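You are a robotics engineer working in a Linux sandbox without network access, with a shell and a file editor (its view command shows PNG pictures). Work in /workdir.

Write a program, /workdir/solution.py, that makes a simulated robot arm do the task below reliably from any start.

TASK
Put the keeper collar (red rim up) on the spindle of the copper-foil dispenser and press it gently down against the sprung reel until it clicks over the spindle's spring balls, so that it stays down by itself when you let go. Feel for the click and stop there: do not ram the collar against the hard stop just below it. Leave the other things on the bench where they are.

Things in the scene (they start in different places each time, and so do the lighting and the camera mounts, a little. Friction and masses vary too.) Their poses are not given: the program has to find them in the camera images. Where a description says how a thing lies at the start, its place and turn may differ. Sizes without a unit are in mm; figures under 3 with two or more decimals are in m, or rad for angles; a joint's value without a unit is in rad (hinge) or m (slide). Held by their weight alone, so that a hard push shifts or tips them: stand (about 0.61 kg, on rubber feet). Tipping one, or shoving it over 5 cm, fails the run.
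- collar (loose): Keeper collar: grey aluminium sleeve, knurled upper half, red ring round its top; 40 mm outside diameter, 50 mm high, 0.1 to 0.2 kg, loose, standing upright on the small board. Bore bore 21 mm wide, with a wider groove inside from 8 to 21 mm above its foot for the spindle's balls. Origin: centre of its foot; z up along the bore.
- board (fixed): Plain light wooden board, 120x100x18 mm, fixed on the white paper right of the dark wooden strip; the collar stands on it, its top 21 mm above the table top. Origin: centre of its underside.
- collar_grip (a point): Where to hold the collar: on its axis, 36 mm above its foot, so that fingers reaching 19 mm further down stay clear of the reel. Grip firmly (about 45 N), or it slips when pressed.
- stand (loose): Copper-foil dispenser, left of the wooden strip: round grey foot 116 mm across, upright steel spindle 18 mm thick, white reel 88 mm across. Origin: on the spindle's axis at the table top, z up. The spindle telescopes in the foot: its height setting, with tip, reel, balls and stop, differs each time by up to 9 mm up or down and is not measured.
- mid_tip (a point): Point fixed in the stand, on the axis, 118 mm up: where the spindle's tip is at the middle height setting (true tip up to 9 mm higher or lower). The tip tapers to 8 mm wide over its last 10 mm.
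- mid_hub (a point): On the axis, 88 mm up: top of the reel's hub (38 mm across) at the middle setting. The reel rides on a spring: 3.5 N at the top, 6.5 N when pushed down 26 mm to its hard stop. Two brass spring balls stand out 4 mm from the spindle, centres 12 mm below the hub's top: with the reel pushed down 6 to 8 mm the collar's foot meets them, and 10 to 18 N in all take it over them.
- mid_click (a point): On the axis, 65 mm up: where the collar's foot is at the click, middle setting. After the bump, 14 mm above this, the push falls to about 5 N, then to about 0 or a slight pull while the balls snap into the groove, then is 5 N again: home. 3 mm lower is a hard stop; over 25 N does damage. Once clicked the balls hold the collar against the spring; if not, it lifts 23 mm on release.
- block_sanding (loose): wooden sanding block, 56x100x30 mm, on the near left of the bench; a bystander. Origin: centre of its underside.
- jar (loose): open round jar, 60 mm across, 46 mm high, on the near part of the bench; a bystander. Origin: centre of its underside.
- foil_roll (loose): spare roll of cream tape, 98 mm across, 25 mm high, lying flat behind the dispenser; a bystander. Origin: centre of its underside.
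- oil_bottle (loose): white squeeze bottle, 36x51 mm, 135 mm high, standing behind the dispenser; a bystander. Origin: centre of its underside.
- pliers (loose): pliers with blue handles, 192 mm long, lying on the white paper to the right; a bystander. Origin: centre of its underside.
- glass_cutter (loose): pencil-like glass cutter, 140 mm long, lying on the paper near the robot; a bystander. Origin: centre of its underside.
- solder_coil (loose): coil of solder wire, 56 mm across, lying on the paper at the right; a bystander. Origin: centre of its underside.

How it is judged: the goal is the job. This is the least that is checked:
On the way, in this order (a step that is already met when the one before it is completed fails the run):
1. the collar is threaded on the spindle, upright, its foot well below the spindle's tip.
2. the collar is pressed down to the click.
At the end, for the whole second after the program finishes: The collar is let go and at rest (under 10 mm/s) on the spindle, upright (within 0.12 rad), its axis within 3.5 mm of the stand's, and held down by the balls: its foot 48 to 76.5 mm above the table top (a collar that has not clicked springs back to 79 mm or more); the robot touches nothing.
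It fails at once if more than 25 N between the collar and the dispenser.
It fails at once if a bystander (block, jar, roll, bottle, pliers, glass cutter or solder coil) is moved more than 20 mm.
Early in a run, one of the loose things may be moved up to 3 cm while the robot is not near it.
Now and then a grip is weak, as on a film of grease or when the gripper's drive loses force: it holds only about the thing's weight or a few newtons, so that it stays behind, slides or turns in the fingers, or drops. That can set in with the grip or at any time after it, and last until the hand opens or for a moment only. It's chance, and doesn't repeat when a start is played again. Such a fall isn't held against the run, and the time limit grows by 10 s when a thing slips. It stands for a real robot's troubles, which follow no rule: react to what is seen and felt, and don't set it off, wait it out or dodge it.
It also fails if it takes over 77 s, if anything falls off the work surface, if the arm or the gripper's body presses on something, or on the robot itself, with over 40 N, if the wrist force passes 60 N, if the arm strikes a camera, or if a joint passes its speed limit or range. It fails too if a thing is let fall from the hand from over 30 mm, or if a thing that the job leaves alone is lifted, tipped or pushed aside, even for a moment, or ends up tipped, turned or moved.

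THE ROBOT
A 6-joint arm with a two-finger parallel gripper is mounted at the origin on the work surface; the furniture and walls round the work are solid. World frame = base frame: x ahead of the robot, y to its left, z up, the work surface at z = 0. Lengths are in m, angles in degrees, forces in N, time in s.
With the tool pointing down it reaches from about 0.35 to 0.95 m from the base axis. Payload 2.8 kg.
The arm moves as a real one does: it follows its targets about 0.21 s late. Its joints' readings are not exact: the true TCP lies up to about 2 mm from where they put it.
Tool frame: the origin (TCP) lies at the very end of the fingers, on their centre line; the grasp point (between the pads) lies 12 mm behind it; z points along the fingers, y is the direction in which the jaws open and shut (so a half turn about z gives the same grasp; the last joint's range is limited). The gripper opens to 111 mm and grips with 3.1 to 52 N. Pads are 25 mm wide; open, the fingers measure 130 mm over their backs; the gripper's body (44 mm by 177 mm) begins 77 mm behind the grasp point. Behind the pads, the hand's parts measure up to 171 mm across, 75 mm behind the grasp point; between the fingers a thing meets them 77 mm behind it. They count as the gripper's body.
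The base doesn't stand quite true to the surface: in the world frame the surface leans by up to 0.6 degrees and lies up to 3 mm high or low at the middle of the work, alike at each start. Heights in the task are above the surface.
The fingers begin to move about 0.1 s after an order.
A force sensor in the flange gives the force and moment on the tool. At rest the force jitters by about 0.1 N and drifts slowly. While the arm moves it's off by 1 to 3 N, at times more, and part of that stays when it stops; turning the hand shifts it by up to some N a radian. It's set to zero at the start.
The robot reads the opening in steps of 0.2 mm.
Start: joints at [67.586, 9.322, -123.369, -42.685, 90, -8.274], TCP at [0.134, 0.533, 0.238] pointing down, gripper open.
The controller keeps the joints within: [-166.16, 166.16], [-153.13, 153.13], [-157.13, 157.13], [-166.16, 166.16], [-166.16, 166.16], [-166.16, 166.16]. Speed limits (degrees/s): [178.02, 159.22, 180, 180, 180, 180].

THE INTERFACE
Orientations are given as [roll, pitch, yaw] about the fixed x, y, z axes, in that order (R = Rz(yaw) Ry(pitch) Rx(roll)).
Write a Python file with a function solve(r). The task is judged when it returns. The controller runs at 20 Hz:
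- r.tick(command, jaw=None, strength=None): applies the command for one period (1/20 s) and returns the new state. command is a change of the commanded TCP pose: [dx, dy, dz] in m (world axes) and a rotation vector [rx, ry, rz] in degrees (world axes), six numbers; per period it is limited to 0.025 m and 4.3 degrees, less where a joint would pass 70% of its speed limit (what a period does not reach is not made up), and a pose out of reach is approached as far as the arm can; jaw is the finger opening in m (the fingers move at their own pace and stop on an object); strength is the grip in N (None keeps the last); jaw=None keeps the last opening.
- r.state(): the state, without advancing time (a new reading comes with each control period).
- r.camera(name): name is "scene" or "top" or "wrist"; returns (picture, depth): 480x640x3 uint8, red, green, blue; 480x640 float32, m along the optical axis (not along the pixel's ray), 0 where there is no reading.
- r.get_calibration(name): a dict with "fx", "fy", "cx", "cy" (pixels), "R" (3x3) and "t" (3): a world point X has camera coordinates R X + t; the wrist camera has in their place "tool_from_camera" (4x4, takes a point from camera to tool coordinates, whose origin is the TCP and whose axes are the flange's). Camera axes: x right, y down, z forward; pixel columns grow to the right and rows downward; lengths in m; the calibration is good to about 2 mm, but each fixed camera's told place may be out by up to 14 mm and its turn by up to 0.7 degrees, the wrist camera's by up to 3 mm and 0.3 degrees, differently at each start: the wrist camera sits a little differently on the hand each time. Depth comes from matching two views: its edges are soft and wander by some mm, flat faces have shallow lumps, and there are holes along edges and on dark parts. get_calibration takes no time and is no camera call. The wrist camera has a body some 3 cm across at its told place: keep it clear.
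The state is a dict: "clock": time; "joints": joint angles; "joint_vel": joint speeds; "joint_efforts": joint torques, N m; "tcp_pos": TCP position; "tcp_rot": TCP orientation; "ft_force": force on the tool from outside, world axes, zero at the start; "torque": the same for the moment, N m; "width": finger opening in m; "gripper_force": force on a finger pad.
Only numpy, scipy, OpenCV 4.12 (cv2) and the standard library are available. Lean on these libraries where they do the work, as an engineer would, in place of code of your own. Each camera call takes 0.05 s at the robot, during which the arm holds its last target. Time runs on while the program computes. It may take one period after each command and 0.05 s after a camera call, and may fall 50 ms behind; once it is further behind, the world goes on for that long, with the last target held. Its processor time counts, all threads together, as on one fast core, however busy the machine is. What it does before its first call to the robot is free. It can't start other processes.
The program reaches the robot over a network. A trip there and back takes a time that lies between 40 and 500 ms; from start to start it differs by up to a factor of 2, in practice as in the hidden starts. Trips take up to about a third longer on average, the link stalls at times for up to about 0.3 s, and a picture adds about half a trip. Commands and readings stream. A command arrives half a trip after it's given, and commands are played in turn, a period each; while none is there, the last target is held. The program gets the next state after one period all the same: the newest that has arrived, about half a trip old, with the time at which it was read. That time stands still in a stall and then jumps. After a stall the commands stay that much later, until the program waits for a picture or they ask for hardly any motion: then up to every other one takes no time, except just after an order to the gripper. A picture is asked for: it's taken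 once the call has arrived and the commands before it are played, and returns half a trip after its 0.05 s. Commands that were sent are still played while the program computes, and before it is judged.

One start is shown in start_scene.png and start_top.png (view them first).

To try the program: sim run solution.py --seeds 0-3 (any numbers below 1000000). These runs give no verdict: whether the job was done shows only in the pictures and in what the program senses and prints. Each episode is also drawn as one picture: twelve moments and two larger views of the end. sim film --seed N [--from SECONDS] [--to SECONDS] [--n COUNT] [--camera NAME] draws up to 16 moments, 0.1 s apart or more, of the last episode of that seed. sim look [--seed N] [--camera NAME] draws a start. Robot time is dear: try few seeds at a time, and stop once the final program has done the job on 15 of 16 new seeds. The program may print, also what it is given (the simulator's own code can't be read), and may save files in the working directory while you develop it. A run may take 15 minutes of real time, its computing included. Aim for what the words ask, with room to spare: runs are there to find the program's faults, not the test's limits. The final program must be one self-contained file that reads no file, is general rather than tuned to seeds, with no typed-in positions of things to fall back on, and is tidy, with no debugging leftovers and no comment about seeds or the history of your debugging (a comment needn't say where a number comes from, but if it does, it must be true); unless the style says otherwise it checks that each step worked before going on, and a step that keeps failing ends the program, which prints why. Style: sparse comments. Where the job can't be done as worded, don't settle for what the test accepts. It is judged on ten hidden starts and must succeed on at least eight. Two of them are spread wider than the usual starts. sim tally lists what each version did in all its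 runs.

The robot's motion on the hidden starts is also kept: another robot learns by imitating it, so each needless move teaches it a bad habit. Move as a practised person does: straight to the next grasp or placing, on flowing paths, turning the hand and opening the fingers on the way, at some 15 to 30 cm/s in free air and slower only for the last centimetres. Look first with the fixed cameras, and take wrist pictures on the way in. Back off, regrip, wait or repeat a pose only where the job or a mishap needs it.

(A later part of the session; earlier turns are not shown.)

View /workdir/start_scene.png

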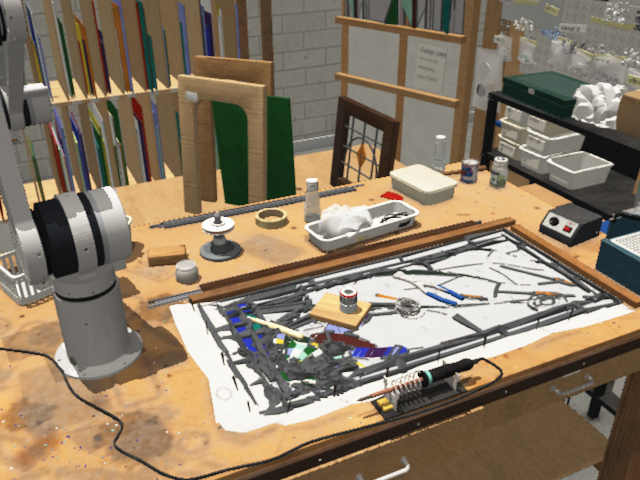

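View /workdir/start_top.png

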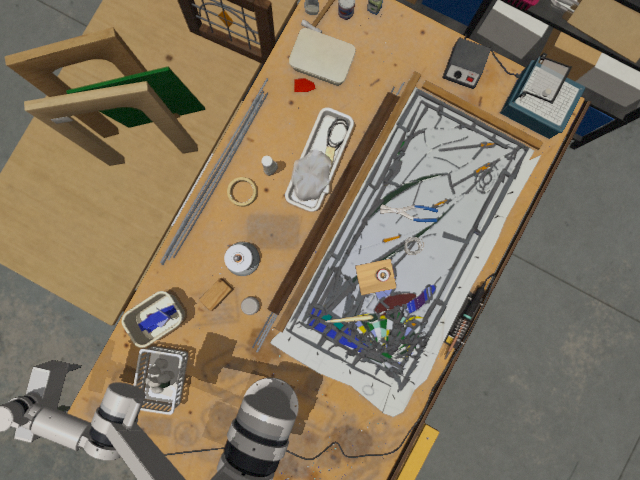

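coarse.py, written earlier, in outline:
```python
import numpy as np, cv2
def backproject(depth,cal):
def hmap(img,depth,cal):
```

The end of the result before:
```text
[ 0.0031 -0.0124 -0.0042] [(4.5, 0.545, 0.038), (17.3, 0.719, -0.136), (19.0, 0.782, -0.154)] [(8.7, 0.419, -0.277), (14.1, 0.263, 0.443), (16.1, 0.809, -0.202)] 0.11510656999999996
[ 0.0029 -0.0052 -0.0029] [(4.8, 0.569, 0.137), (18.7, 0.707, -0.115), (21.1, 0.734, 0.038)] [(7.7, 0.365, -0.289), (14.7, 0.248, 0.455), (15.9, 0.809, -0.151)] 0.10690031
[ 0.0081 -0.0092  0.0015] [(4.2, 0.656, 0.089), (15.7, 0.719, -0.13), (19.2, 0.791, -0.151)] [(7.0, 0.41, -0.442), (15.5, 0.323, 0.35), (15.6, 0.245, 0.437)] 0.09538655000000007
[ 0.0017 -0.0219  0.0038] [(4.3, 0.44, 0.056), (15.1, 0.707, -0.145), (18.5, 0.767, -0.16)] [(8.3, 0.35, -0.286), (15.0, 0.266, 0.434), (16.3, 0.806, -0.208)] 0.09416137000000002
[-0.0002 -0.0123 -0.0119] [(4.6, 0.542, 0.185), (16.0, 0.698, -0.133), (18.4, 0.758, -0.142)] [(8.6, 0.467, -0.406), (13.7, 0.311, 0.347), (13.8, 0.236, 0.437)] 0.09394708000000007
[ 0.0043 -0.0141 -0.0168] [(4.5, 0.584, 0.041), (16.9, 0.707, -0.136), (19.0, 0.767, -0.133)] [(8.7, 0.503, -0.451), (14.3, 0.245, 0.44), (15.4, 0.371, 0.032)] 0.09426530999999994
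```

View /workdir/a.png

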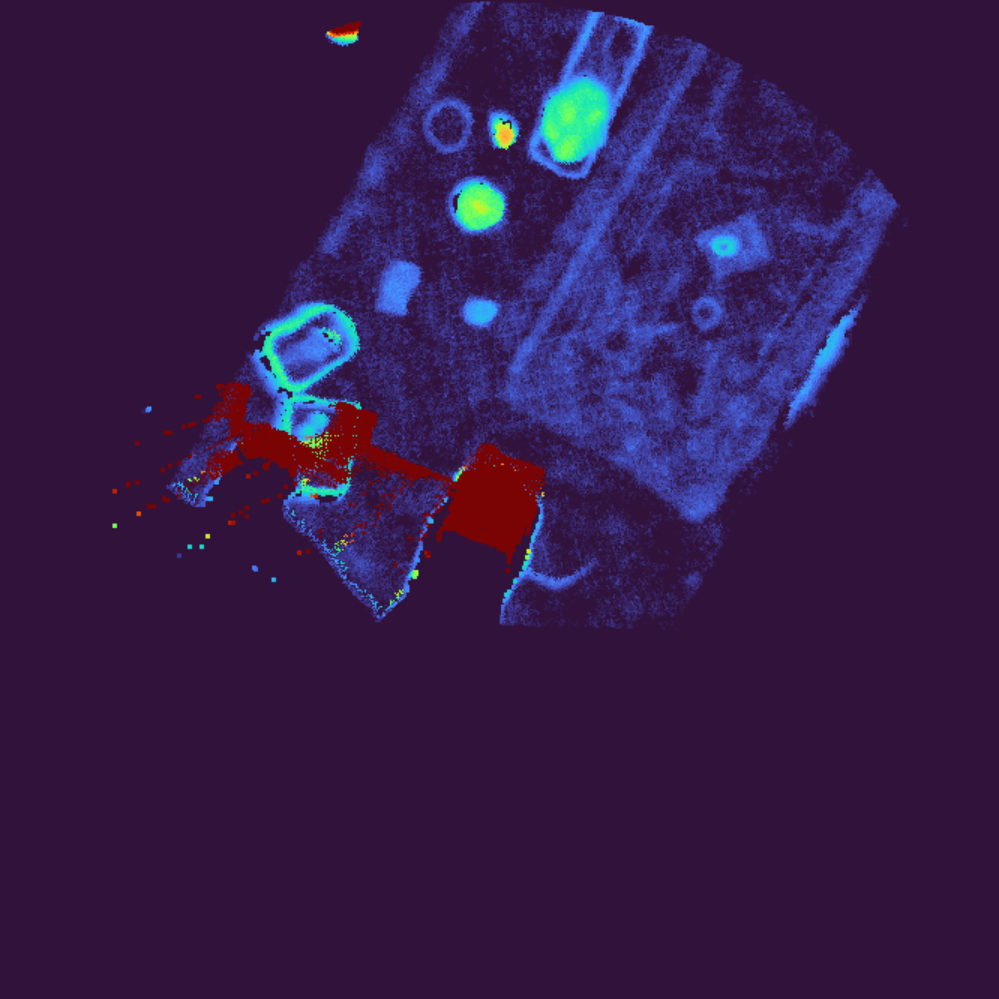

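```bash
cd /workdir; cat > rec.py <<'E'

class _Rec:
    def __init__(s, r): s.r=r; s.log=[]; s.pics=[]
    def tick(s, c, jaw=None, strength=None):
        st=s.r.tick(c,jaw=jaw,strength=strength); s.log.append((list(c),jaw,st)); return st
    def state(s): return s.r.state()
    def get_calibration(s,n): return s.r.get_calibration(n)
    def camera(s,n):
        p=s.r.camera(n); s.pics.append((n,len(s.log),s.r.state(),p)); return p
_solve=solve
def solve(r):
    import pickle
    q=_Rec(r); s0=r.state()
    try: _solve(q)
    finally:
        cal={n:r.get_calibration(n) for n in ('top','scene','wrist')}
        tag='%.5f'%-cal['top']['t'][0]; print('tag',tag[2:])
        pickle.dump(dict(s0=s0,log=q.log,pics=q.pics,cal=cal),open('data/run_%s.pkl'%tag[2:],'wb'))
E
sed '/^if __name__/,$d' coarse.py > ex.py; cat >> ex.py <<'E'
from scipy.spatial.transform import Rotation as Rot
def solve(r):
    H,pl=hmap(*r.camera('top'),r.get_calibration('top'))
    S=np.array(match(H,STAND)[0][1:]);C=np.array(match(H,COLLAR)[0][1:])
    cur=[r.state()['tcp_pos'].copy()]
    def go(p,via=None,v=.25,jaw=None):
        a=cur[0];p=np.array(p);m=(a+p)/2 if via is None else np.array(via)
        n=int(max(10,(np.linalg.norm(m-a)+np.linalg.norm(p-m))/v*20*1.3))
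        for i in range(1,n+1):
            s=(1-np.cos(np.pi*i/n))/2;q=(1-s)**2*a+2*s*(1-s)*m+s*s*p
            r.tick([*(q-cur[0]),0,0,0],jaw=jaw);cur[0]=q
    def wait(n,**k):
        for _ in range(n): r.tick([0]*6,**k)
    def look():
        im,d=r.camera('wrist');s=r.state();c=r.get_calibration('wrist')
        T=np.eye(4);T[:3,:3]=Rot.from_euler('xyz',s['tcp_rot'],degrees=True).as_matrix();T[:3,3]=s['tcp_pos'];T=np.linalg.inv(T@c['tool_from_camera'])
        return backproject(d,dict(c,R=T[:3,:3],t=T[:3,3]))[d>0]
    go([*C,.14],via=[.6,.15,.26],jaw=.075);look();wait(8);P=look()
    P=P[(np.linalg.norm(P[:,:2]-C,axis=1)<.06)&(P[:,2]>.06)&(P[:,2]<.09)];C=P[:,:2].mean(0);z=np.median(P[:,2]);print(C,z)
    go([*C,.047],via=[*C,.12],v=.12);wait(8);look();wait(20,jaw=0.0,strength=45);look()
    go([*C,.12]);wait(8);look()
    u=np.array([np.cos(1.324),np.sin(1.324)])
    go([*(S-.05*u),.18],via=[*C,.2]);look();wait(8);look()
    go([*(S-.03*u),.175]);wait(8);look()
    go([*S,.175]);wait(8);look();r.camera('scene');r.camera('top')
E
cat rec.py >> ex.py; sim run ex.py --seeds 0-1; ls pics
```

```text
seed 0: ran (16.93 s, 0.1 s of it while the program computed)
  peaks (forces smoothed over 0.04 s; joint_speed as a share of its limit): {'wrist_N': 2.34, 'joint_speed': 0.26}
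  printed:
    [ 0.41402401 -0.27753288] 0.07204422114569523
    tag 16840
seed 1: ran (18.25 s, 0.11 s of it while the program computed)
  peaks (forces smoothed over 0.04 s; joint_speed as a share of its limit): {'wrist_N': 2.48, 'joint_speed': 0.28}
  printed:
    [ 0.37637825 -0.30838133] 0.07172999020682051
    tag 16699
seed 0 drawn, picture: /workdir/pics/film_8_0.png
seed 1 drawn, picture: /workdir/pics/film_8_1.png
2 run
film_8_0.png
film_8_1.png
```

```bash
cd /workdir; cat > w.py <<'E'
import numpy as np,pickle,cv2,sys
d=pickle.load(open(f'data/run_{sys.argv[1]}.pkl','rb'))
L=[]
for k,(n,i,s,(im,dep)) in enumerate(d['pics']):
    print(k,n,i,s['clock'],s['tcp_pos'].round(4),s['width'],s['ft_force'].round(2))
    if str(k) in sys.argv[2].split(','):
        h=cv2.applyColorMap(np.clip((dep-.1)/.3*255,0,255).astype('u1'),cv2.COLORMAP_TURBO);h[dep==0]=0
        L.append(np.hstack([im[...,::-1],h]))
cv2.imwrite(sys.argv[3],np.vstack(L))
E
cp data/run_16840.pkl data/run_e0.pkl; cp data/run_16699.pkl data/run_e1.pkl
python3 w.py e0 2,3,5 a.png; python3 w.py e1 7,8,9 b.png
```

View /workdir/a.png

View /workdir/b.png

```text
0 top 0 0.125 [0.1342 0.5329 0.2378] 0.11087999999999999 [ 0.08 -0.08  0.08]
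1 wrist 112 6.025 [ 0.4197 -0.2751  0.141 ] 0.074928 [0.02 0.69 0.24]
2 wrist 120 6.5917 [ 0.4192 -0.2765  0.1407] 0.074928 [ 0.12  0.78 -0.34]
3 wrist 148 8.1667 [ 0.4149 -0.2778  0.0489] 0.074928 [-0.14  0.22  0.3 ]
4 wrist 168 9.3417 [ 0.4142 -0.2772  0.0476] 0.039647999999999996 [0.1  0.13 0.3 ]
5 wrist 186 10.45 [ 0.4127 -0.2758  0.1173] 0.039647999999999996 [-0.18  0.37 -1.83]
6 wrist 224 12.55 [ 0.5303 -0.0176  0.1857] 0.039647999999999996 [-0.08  1.23 -0.42]
7 wrist 232 13.125 [ 0.5329 -0.0103  0.1809] 0.039647999999999996 [ 0.04 -0.12 -0.78]
8 wrist 250 14.2083 [0.5377 0.009  0.1755] 0.039647999999999996 [-0.48  0.11 -0.92]
9 wrist 268 15.2667 [0.5454 0.038  0.1758] 0.039647999999999996 [-0.25 -0.38 -0.99]
10 scene 268 15.425 [0.5453 0.0381 0.1757] 0.039647999999999996 [-0.17 -0.41 -0.95]
11 top 268 15.6 [0.5452 0.0382 0.1757] 0.039647999999999996 [-0.37 -0.8  -0.96]
0 top 0 0.1417 [0.1342 0.5329 0.2378] 0.11087999999999999 [ 0.05 -0.06 -0.04]
1 wrist 116 6.2583 [ 0.3658 -0.287   0.1409] 0.074928 [-0.18  0.89  0.09]
2 wrist 124 6.8667 [ 0.3652 -0.2885  0.1406] 0.074928 [ 0.08  0.73 -0.14]
3 wrist 154 8.575 [ 0.3769 -0.3084  0.0486] 0.074928 [-0.27  0.17 -0.01]
4 wrist 174 9.775 [ 0.3766 -0.3081  0.0476] 0.039647999999999996 [-0.22  0.09  0.54]
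5 wrist 192 10.875 [ 0.3759 -0.3073  0.1178] 0.039647999999999996 [ 0.43  0.06 -1.49]
6 wrist 245 13.7417 [0.5545 0.0837 0.1835] 0.039647999999999996 [ 0.84  0.14 -0.94]
7 wrist 253 14.3333 [0.557  0.0887 0.1808] 0.039647999999999996 [-0.06 -0.21 -1.36]
8 wrist 271 15.4333 [0.5616 0.108  0.1754] 0.039647999999999996 [ 0.05 -0.32 -1.22]
9 wrist 289 16.55 [0.5693 0.1371 0.1757] 0.039647999999999996 [-0.34  0.04 -1.4 ]
10 scene 289 16.725 [0.5693 0.1371 0.1757] 0.039647999999999996 [-0.26 -0.05 -1.2 ]
11 top 289 16.9083 [0.5692 0.1374 0.1757] 0.039647999999999996 [-0.07 -0.15 -1.45]
```

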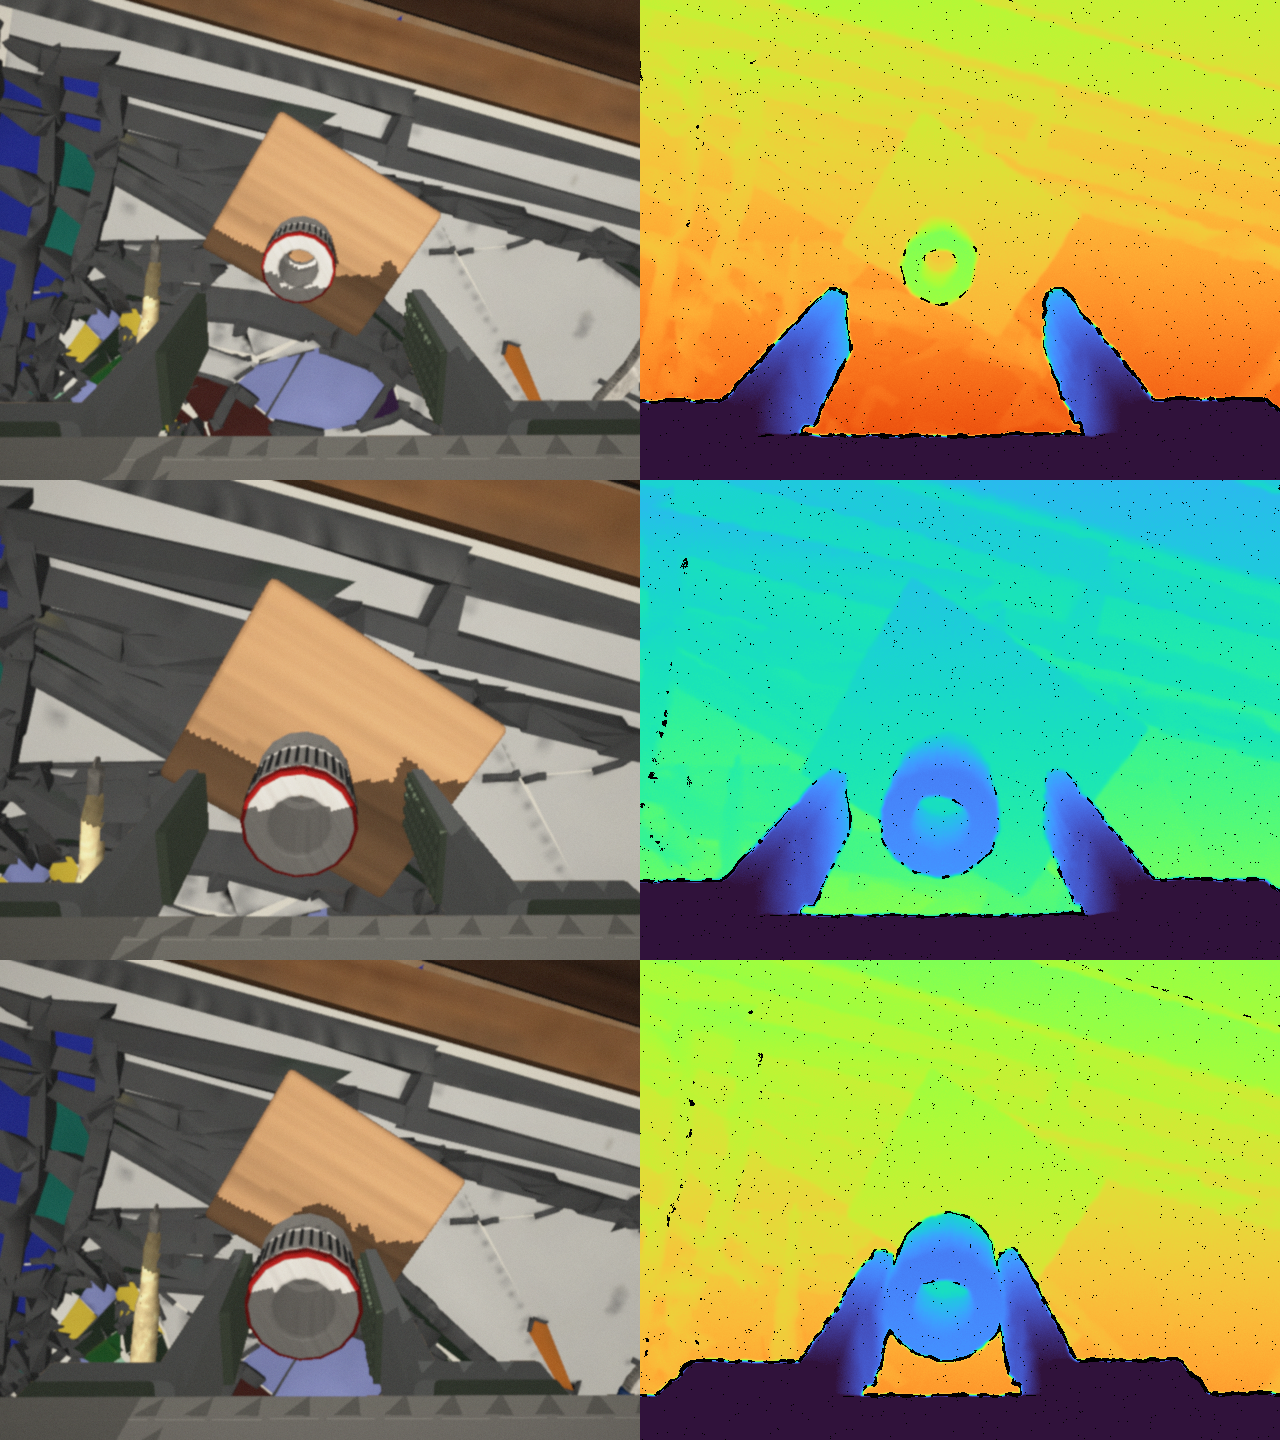

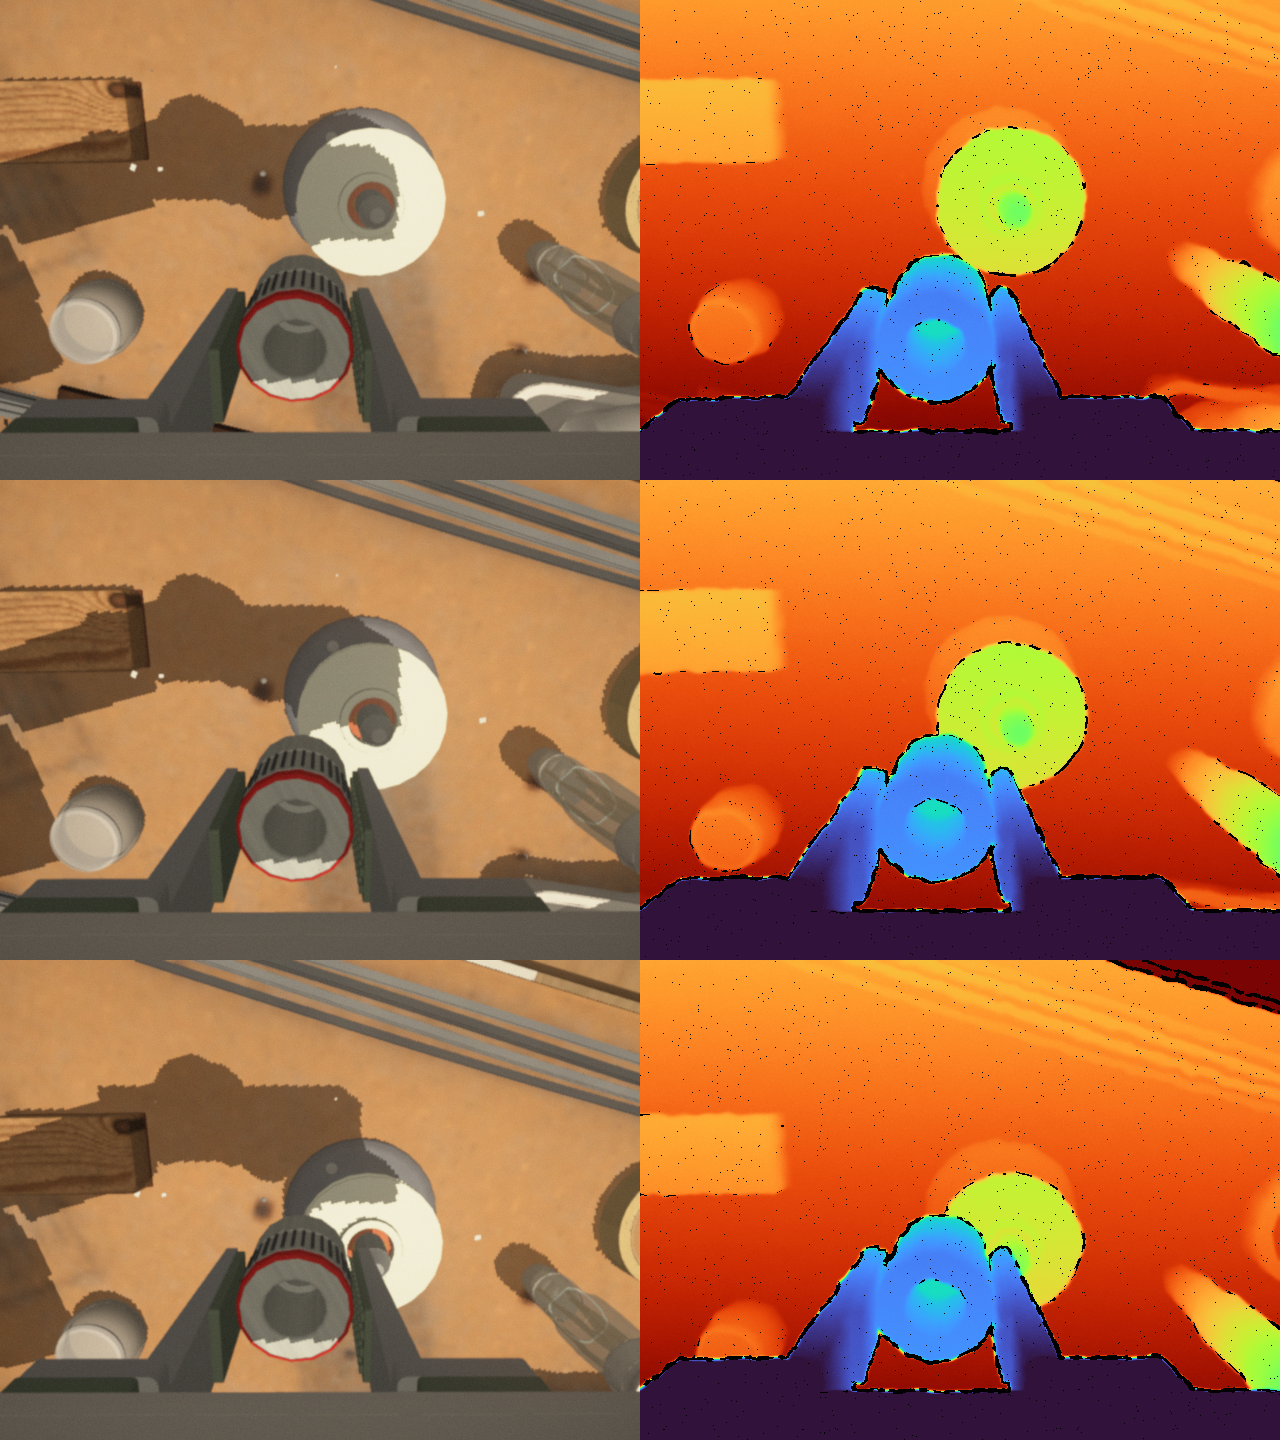

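```bash
cd /workdir; cat > an.py <<'E'
import numpy as np,pickle,cv2
from scipy.spatial.transform import Rotation as Rot
from scipy.optimize import least_squares
from coarse import *
try:
    import matplotlib; print('mpl')
except Exception as e: print(e)
np.set_printoptions(suppress=True,precision=2,linewidth=160)
def circ(Q):
    f=least_squares(lambda p:np.linalg.norm(Q-p[:2],axis=1)-p[2],[*Q.mean(0),.03],loss='cauchy',f_scale=.001);return f.x
for tag in('e0','e1'):
    d=pickle.load(open(f'data/run_{tag}.pkl','rb'));c=d['cal']['wrist']
    for k,(n,i,s,(im,dep)) in enumerate(d['pics']):
        if n!='wrist':continue
        T=np.eye(4);T[:3,:3]=R=Rot.from_euler('xyz',s['tcp_rot'],degrees=True).as_matrix();T[:3,3]=s['tcp_pos'];Tc=T@c['tool_from_camera'];Ti=np.linalg.inv(Tc)
        cal=dict(c,R=Ti[:3,:3],t=Ti[:3,3]);P=backproject(dep,cal);o=Tc[:3,3];D=backproject(np.ones_like(dep),cal)-o
        f=im.astype(float);red=(f[...,0]>1.8*f[...,1])&(f[...,0]>1.8*f[...,2])&(f[...,0]>50)
        m=red&(dep>0)&(P[...,2]>s['tcp_pos'][2]*(k>2)+.055*(k<=2));c0=np.median(P[m],0);c0[:2]=circ(P[m][:,:2])[:2]
        rr=np.linalg.norm(P[...,:2]-c0[:2],axis=2);top=(rr>.013)&(rr<.017)&(abs(P[...,2]-c0[2])<.006)
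        pl=np.linalg.lstsq(np.c_[P[top][:,:2]-c0[:2],np.ones(top.sum())],P[top][:,2],rcond=None)[0]
        Q=o+D*((pl[2]-o[2])/D[...,2:]);Q=Q[red][:,:2];Q=Q[np.linalg.norm(Q-c0[:2],axis=1)<.024];cc=circ(Q)
        print(tag,k,'collar',cc*1e3,'z %.2f'%(pl[2]*1e3),'tilt',np.degrees(pl[:2]),'tool',R.T@(np.r_[cc[:2],pl[2]]-s['tcp_pos'])*1e3)
        if k>=6:
            m=(dep>0)&(P[...,2]>.07)&(P[...,2]<.13)&(np.linalg.norm(P[...,:2]-d['pics'][9][2]['tcp_pos'][:2],axis=2)<.085)
            c0=P[m].mean(0);tip=m&(P[...,2]>np.median(P[m][:,2])+.02)
            if tip.sum()<9:continue
            c1=P[tip].mean(0);rr=np.linalg.norm(P[...,:2]-c1[:2],axis=2)
            print('   reel',c0*1e3,'tip',c1*1e3,np.array([np.median(P[m&(abs(rr-a)<.001)][:,2]) for a in np.arange(.001,.043,.003)])*1e3,'table',np.median(P[(rr>.065)&(rr<.08)&(dep>0)&(P[...,2]<.02)][:,2])*1e3)
p=d['s0']['tcp_pos'].copy()
for i,(cm,j,s) in enumerate(d['log']):
    p+=cm[:3]
    if 108<i<200: print(i,s['clock'],p*1e3,(s['tcp_pos']-p)*1e3,s['ft_force'],round(s['width']*1e3,1),round(s['gripper_force'],1))
im=d['pics'][7][3][0]
cv2.imwrite('a.png',cv2.resize(im[100:420,200:480,::-1],None,fx=4,fy=4,interpolation=cv2.INTER_CUBIC))
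E
python3 an.py
```

View /workdir/a.png

```text
No module named 'matplotlib'
e0 1 collar [ 412.79 -280.3    19.21] z 72.13 tilt [-0.02 -0.39] tool [-6.7  -5.47 68.84]
e0 2 collar [ 413.54 -278.31   19.22] z 72.55 tilt [-0.22 -0.66] tool [-3.1  -5.08 68.11]
e0 3 collar [ 413.85 -277.67   19.18] z 73.04 tilt [ 0.04 -0.63] tool [ -0.14  -0.95 -24.17]
e0 4 collar [ 414.52 -277.92   19.18] z 73.01 tilt [ 0.04 -0.51] tool [ -0.63   0.51 -25.4 ]
e0 5 collar [ 413.2  -276.55   19.08] z 142.71 tilt [-0.2  -0.34] tool [ -0.5    0.51 -25.44]
e0 6 collar [530.45 -18.29  19.18] z 211.07 tilt [ 0.52 -0.7 ] tool [ -0.64   0.54 -25.41]
   reel [542.19  25.62  89.78] tip [541.45  24.09 118.66] [123.33 122.16 116.55  89.35  87.91  92.88  90.97  88.15  88.07  88.11  88.05  88.1   88.12  88.09] table -2.0276672662877595
e0 7 collar [533.25 -11.15  19.21] z 206.28 tilt [-0.11 -0.62] tool [ -0.7    0.52 -25.42]
   reel [539.2   19.06  91.47] tip [538.8   13.52 119.39] [124.81 123.11 117.46  93.65  89.33  94.27  92.08  89.42  89.44  89.39  89.38  89.29  89.35  89.2 ] table -0.8258424501694636
e0 8 collar [537.99   8.2   19.24] z 200.94 tilt [-0.1  -0.69] tool [ -0.76   0.5  -25.41]
   reel [541.34  24.96  90.9 ] tip [538.82  17.5  117.51] [   nan 118.66  99.05  90.8   94.2   92.21  89.96  89.75  89.69  89.69  89.71  89.59  89.6   89.16] table -0.5681216439742607
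e0 9 collar [545.65  37.23  19.21] z 201.25 tilt [ 0.05 -0.61] tool [ -0.7    0.5  -25.41]
   reel [544.85  37.94  90.05] tip [539.47  33.49 119.53] [  nan   nan 91.15 89.83 89.67 89.42 89.48 89.26 89.31 89.29 89.41 89.44 89.64 89.45] table -0.8077328567608923
e1 1 collar [ 374.68 -311.5    19.19] z 71.90 tilt [ 0.43 -0.41] tool [-21.63  14.62  68.97]
e1 2 collar [ 375.51 -309.55   19.17] z 72.35 tilt [ 0.39 -0.79] tool [-17.85  15.11  68.29]
e1 3 collar [ 375.6  -309.26   19.13] z 72.82 tilt [ 0.13 -0.74] tool [ -1.13  -0.99 -24.23]
e1 4 collar [ 373.91 -308.63   19.16] z 72.69 tilt [ 0.18 -0.69] tool [ -1.17  -2.43 -25.09]
e1 5 collar [ 372.89 -308.69   19.7 ] z 142.91 tilt [-0.15 -0.48] tool [ -2.02  -2.63 -25.1 ]
e1 6 collar [551.74  83.08  19.18] z 208.59 tilt [ 0.39 -0.63] tool [ -1.19  -2.41 -25.09]
   reel [601.17 114.32  78.82] tip [597.87 112.27 107.41] [111.27 108.57  96.66  80.06  81.08  80.22  79.34  77.14  76.75  76.72  76.8   76.87  76.79  76.56] table -3.7557660288501817
e1 7 collar [554.32  88.15  19.2 ] z 205.89 tilt [ 0.1  -0.75] tool [ -1.22  -2.4  -25.1 ]
   reel [598.12 106.58  81.32] tip [595.01 105.32 109.47] [112.93 110.45 103.33  82.97  83.59  83.07  81.17  79.37  79.15  79.15  79.07  79.05  79.07  78.96] table -1.5741065653855622
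e1 8 collar [559.01 107.44  19.21] z 200.54 tilt [ 0.04 -0.64] tool [ -1.22  -2.41 -25.09]
   reel [601.16 109.81  82.39] tip [592.87 106.26 110.26] [109.55 105.03  98.18  84.75  84.13  80.54  79.93  80.17  79.75  79.52  79.49  79.5   79.49  79.6 ] table -1.3036660520535355
e1 9 collar [566.66 136.45  19.21] z 200.80 tilt [ 0.24 -0.74] tool [ -1.24  -2.41 -25.06]
   reel [609.79 114.92  81.62] tip [592.74 112.19 110.63] [79.66 81.37 85.21 84.46 83.18 79.9  79.56 79.44 79.55 79.44 79.39 79.2  79.32 79.41] table -1.5442455868056268
109 5.75 [ 368.06 -283.22  141.57] [ 7.79 21.64  4.02] [ 0.36  1.71 -0.49] 74.9 0.0
110 5.8 [ 367.14 -284.98  141.09] [ 7.37 19.22  3.9 ] [ 0.46  0.29 -0.25] 74.9 0.0
111 5.85 [ 366.37 -286.43  140.7 ] [ 6.9  16.78  3.8 ] [ 0.08  0.32 -0.18] 74.9 0.0
112 5.8917 [ 365.77 -287.55  140.39] [ 6.45 15.01  3.64] [-0.21  0.64 -0.61] 74.9 0.0
113 5.95 [ 365.34 -288.36  140.18] [ 5.43 12.26  3.18] [-0.6   0.7  -0.48] 74.9 0.0
114 6.0 [ 365.09 -288.84  140.04] [ 4.54 10.1   2.74] [-0.98 -0.4   0.37] 74.9 0.0
115 6.05 [ 365. -289.  140.] [3.58 7.97 2.26] [0.62 0.   0.51] 74.9 0.0
116 6.3167 [ 365. -289.  140.] [0.51 1.35 0.74] [-0.41  0.53 -0.47] 74.9 0.0
117 6.3583 [ 365. -289.  140.] [0.39 1.05 0.7 ] [-0.17  0.8  -0.27] 74.9 0.0
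118 6.4167 [ 365. -289.  140.] [0.32 0.8  0.71] [-0.21  0.62 -0.01] 74.9 0.0
119 6.4667 [ 365. -289.  140.] [0.3  0.68 0.74] [-0.16  0.8  -0.22] 74.9 0.0
120 6.5 [ 365. -289.  140.] [0.3  0.62 0.76] [-0.09  0.53 -0.09] 74.9 0.0
121 6.5667 [ 365. -289.  140.] [0.29 0.56 0.77] [ 0.05  0.8  -0.15] 74.9 0.0
122 6.6167 [ 365. -289.  140.] [0.28 0.53 0.76] [-0.11  0.63 -0.08] 74.9 0.0
123 6.6417 [ 365. -289.  140.] [0.27 0.52 0.74] [-0.12  0.64 -0.03] 74.9 0.0
124 6.9167 [ 365.11 -289.2   139.79] [0.09 0.64 0.84] [-0.15  0.82 -0.17] 74.9 0.0
125 6.975 [ 365.46 -289.78  139.17] [-0.26  1.21  1.46] [-0.21  0.65  0.  ] 74.9 0.0
126 7.025 [ 366.   -290.71  138.08] [-0.81  2.14  2.54] [-0.19  0.83  0.06] 74.9 0.0
127 7.075 [ 366.73 -291.95  136.49] [-1.54  3.37  4.13] [-0.    0.8   0.23] 74.9 0.0
128 7.125 [ 367.61 -293.44  134.32] [-2.39  4.81  6.22] [-0.01  0.89  0.41] 74.9 0.0
129 7.175 [ 368.59 -295.11  131.52] [-3.2   6.22  8.94] [-0.22  0.95 -0.11] 74.9 0.0
130 7.2167 [ 369.63 -296.88  128.02] [-3.88  7.48 12.36] [-0.01  0.98  0.14] 74.9 0.0
131 7.2583 [ 370.68 -298.67  123.78] [-4.52  8.63 16.2 ] [-0.29  0.36  0.09] 74.9 0.0
132 7.325 [ 371.7  -300.42  118.8 ] [-4.72  9.04 19.78] [-0.47  0.11  0.63] 74.9 0.0
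133 7.375 [ 372.67 -302.06  113.1 ] [-4.92  9.4  23.74] [-0.51  0.22  0.76] 74.9 0.0
134 7.4167 [ 373.53 -303.54  106.75] [-5.08  9.68 28.13] [-0.37  0.19  0.38] 74.9 0.0
135 7.475 [ 374.28 -304.82   99.86] [-4.77  9.13 31.47] [-0.1   0.38  1.42] 74.9 0.0
136 7.525 [ 374.91 -305.88   92.6 ] [-4.45  8.55 34.93] [-0.69 -0.03  0.36] 74.9 0.0
137 7.5667 [ 375.41 -306.73   85.15] [-4.14  8.02 38.7 ] [-0.6  -0.05  0.33] 74.9 0.0
138 7.6167 [ 375.78 -307.36   77.74] [-3.56  7.01 41.15] [-0.59  0.2  -0.3 ] 74.9 0.0
139 7.675 [ 376.04 -307.8    70.62] [-2.75  5.64 41.7 ] [ 0.42 -0.95  0.52] 74.9 0.0
140 7.725 [ 376.21 -308.09   64.04] [-2.11  4.53 42.01] [ 0.52 -0.19  0.98] 74.9 0.0
141 7.775 [ 376.31 -308.26   58.25] [-1.52  3.51 41.  ] [ 0.11 -0.35  1.38] 74.9 0.0
142 7.825 [ 376.35 -308.34   53.49] [-1.05  2.64 38.58] [-0.81  1.39  1.82] 74.9 0.0
143 7.8667 [ 376.37 -308.37   49.93] [-0.75  2.06 35.98] [-0.42  0.22  0.03] 74.9 0.0
144 7.925 [ 376.38 -308.38   47.74] [-0.49  1.51 29.58] [-0.31 -0.71  0.93] 74.9 0.0
145 7.975 [ 376.38 -308.38   47.  ] [-0.42  1.26 23.23] [0.71 0.44 0.8 ] 74.9 0.0
146 8.0083 [ 376.38 -308.38   47.  ] [-0.46  1.22 18.78] [-0.45  0.73  0.68] 74.9 0.0
147 8.075 [ 376.38 -308.38   47.  ] [-0.66  1.32 10.96] [-0.81  1.    0.42] 74.9 0.0
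148 8.1 [ 376.38 -308.38   47.  ] [-0.73  1.37  8.5 ] [-0.47  0.31  0.42] 74.9 0.0
149 8.175 [ 376.38 -308.38   47.  ] [-0.92  1.54  2.89] [0.25 0.23 0.04] 74.9 0.0
150 8.225 [ 376.38 -308.38   47.  ] [-0.91  1.53  0.89] [-0.15  0.41 -0.34] 74.9 0.0
151 8.2667 [ 376.38 -308.38   47.  ] [-0.73  1.33  0.27] [-0.3   0.36 -0.42] 74.9 0.0
152 8.325 [ 376.38 -308.38   47.  ] [-0.29  0.82  0.52] [-0.19  0.45  0.11] 74.9 0.0
153 8.3583 [ 376.38 -308.38   47.  ] [-0.02  0.52  0.89] [-0.07 -0.15  0.11] 74.9 0.0
154 8.6083 [ 376.38 -308.38   47.  ] [ 0.51 -0.08  1.61] [-0.21  0.42  0.13] 74.9 0.0
155 8.6667 [ 376.38 -308.38   47.  ] [ 0.52 -0.1   1.64] [-0.45  0.49  0.15] 74.9 0.0
156 8.725 [ 376.38 -308.38   47.  ] [ 0.53 -0.11  1.65] [-0.11  0.44  0.03] 74.9 0.0
157 8.775 [ 376.38 -308.38   47.  ] [ 0.54 -0.11  1.65] [-0.36  0.28 -0.05] 74.8 0.0
158 8.8167 [ 376.38 -308.38   47.  ] [ 0.49 -0.06  1.51] [-0.34 -0.08  0.38] 72.4 0.0
159 8.8583 [ 376.38 -308.38   47.  ] [0.41 0.03 1.26] [-0.42 -0.01  0.29] 68.4 0.0
160 8.9167 [ 376.38 -308.38   47.  ] [0.29 0.17 0.92] [-0.7   0.36  0.1 ] 61.7 0.0
161 8.975 [ 376.38 -308.38   47.  ] [0.21 0.25 0.69] [-0.55  0.23 -0.04] 54.6 0.0
162 9.025 [ 376.38 -308.38   47.  ] [0.18 0.29 0.61] [-0.12  0.16  0.02] 48.6 0.0
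163 9.075 [ 376.38 -308.38   47.  ] [0.2  0.27 0.61] [-0.18 -0.58  0.21] 42.3 0.0
164 9.1167 [ 376.38 -308.38   47.  ] [0.18 0.29 0.6 ] [-0.08 -0.12  0.61] 39.6 45.0
165 9.175 [ 376.38 -308.38   47.  ] [0.18 0.29 0.6 ] [ 0.02 -0.13  0.46] 39.6 45.0
166 9.225 [ 376.38 -308.38   47.  ] [0.18 0.29 0.6 ] [0.01 0.04 0.42] 39.6 45.0
167 9.275 [ 376.38 -308.38   47.  ] [0.18 0.29 0.6 ] [-0.18  0.03  0.37] 39.6 45.0
168 9.3167 [ 376.38 -308.38   47.  ] [0.18 0.29 0.6 ] [-0.26  0.08  0.35] 39.6 45.0
169 9.375 [ 376.38 -308.38   47.  ] [0.18 0.29 0.6 ] [-0.21 -0.49  0.56] 39.6 45.0
170 9.425 [ 376.38 -308.38   47.  ] [0.18 0.29 0.6 ] [-0.28  0.11  0.36] 39.6 45.0
171 9.4667 [ 376.38 -308.38   47.  ] [0.18 0.29 0.6 ] [0.01 0.02 0.52] 39.6 45.0
172 9.5083 [ 376.38 -308.38   47.  ] [0.18 0.29 0.6 ] [-0.19 -0.08  0.39] 39.6 45.0
173 9.575 [ 376.38 -308.38   47.  ] [0.19 0.29 0.6 ] [-0.13 -0.08  0.57] 39.6 45.0
174 9.8167 [ 376.38 -308.38   48.79] [ 0.18  0.29 -1.19] [-0.11  0.03  0.42] 39.6 45.0
175 9.8583 [ 376.38 -308.38   53.97] [ 0.18  0.29 -6.37] [-0.22  0.09  0.48] 39.6 45.0
176 9.9167 [ 376.38 -308.38   62.05] [  0.18   0.29 -14.45] [-0.2  -0.25  0.39] 39.6 45.0
177 9.9667 [ 376.38 -308.38   72.22] [  0.18   0.29 -24.62] [-0.19 -0.06  0.47] 39.6 45.0
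178 10.025 [ 376.38 -308.38   83.5 ] [  0.18   0.29 -35.9 ] [-0.12 -0.1   0.16] 39.6 45.0
179 10.0667 [ 376.38 -308.38   94.78] [  0.16   0.3  -46.84] [ 0.75 -0.4  -1.04] 39.6 45.0
180 10.125 [ 376.38 -308.38  104.95] [ -0.72   1.31 -55.71] [ 0.27  0.26 -2.18] 39.6 45.0
181 10.1667 [ 376.38 -308.38  113.03] [ -1.1    1.75 -60.63] [ 0.04  0.55 -1.87] 39.6 45.0
182 10.2083 [ 376.38 -308.38  118.21] [ -1.17   1.82 -60.59] [ 0.52 -0.38 -1.9 ] 39.6 45.0
183 10.275 [ 376.38 -308.38  120.  ] [ -1.15   1.8  -50.85] [ 0.71 -1.43 -1.65] 39.6 45.0
184 10.325 [ 376.38 -308.38  120.  ] [ -1.04   1.68 -40.59] [ 1.06 -1.12 -1.27] 39.6 45.0
185 10.3667 [ 376.38 -308.38  120.  ] [ -0.54   1.11 -31.45] [ 0.51 -0.34 -0.91] 39.6 45.0
186 10.425 [ 376.38 -308.38  120.  ] [  0.4    0.05 -19.22] [ 0.08  0.   -0.37] 39.6 45.0
187 10.4667 [ 376.38 -308.38  120.  ] [  0.97  -0.61 -11.88] [ 0.52 -0.08 -0.56] 39.6 45.0
188 10.525 [ 376.38 -308.38  120.  ] [ 1.43 -1.12 -4.66] [-0.03 -0.56 -0.63] 39.6 45.0
189 10.575 [ 376.38 -308.38  120.  ] [ 1.33 -1.01 -1.6 ] [ 0.05  0.19 -1.2 ] 39.6 45.0
190 10.625 [ 376.38 -308.38  120.  ] [ 0.83 -0.45 -0.86] [ 0.85 -0.14 -1.97] 39.6 45.0
191 10.675 [ 376.38 -308.38  120.  ] [ 0.26  0.2  -1.29] [-0.04 -0.23 -1.59] 39.6 45.0
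192 10.925 [ 376.38 -308.38  120.14] [-0.38  0.93 -1.73] [ 0.57 -0.1  -1.53] 39.6 45.0
193 10.9833 [ 376.38 -308.38  120.56] [-0.2   0.71 -1.4 ] [ 0.41 -0.01 -1.32] 39.6 45.0
194 11.025 [ 376.39 -308.36  121.25] [-0.1   0.57 -1.65] [ 0.34  0.17 -1.48] 39.6 45.0
195 11.075 [ 376.41 -308.3   122.22] [-0.04  0.42 -2.23] [ 0.25  0.21 -1.39] 39.6 45.0
196 11.1333 [ 376.46 -308.19  123.44] [-0.04  0.26 -3.18] [ 0.33  0.36 -1.57] 39.6 45.0
197 11.1833 [ 376.55 -307.99  124.91] [-0.15  0.07 -4.49] [ 0.39  0.22 -1.77] 39.6 45.0
198 11.2333 [ 376.7  -307.67  126.61] [-0.33 -0.21 -5.97] [ 0.22  0.04 -1.73] 39.6 45.0
199 11.275 [ 376.93 -307.17  128.52] [-0.59 -0.67 -7.55] [ 0.19  0.3  -1.98] 39.6 45.0
numpy/_core/fromnumeric.py:3860: RuntimeWarning: Mean of empty slice.
  return _methods._mean(a, axis=axis, dtype=dtype,
numpy/_core/_methods.py:144: RuntimeWarning: invalid value encountered in scalar divide
  ret = ret.dtype.type(ret / rcount)
```

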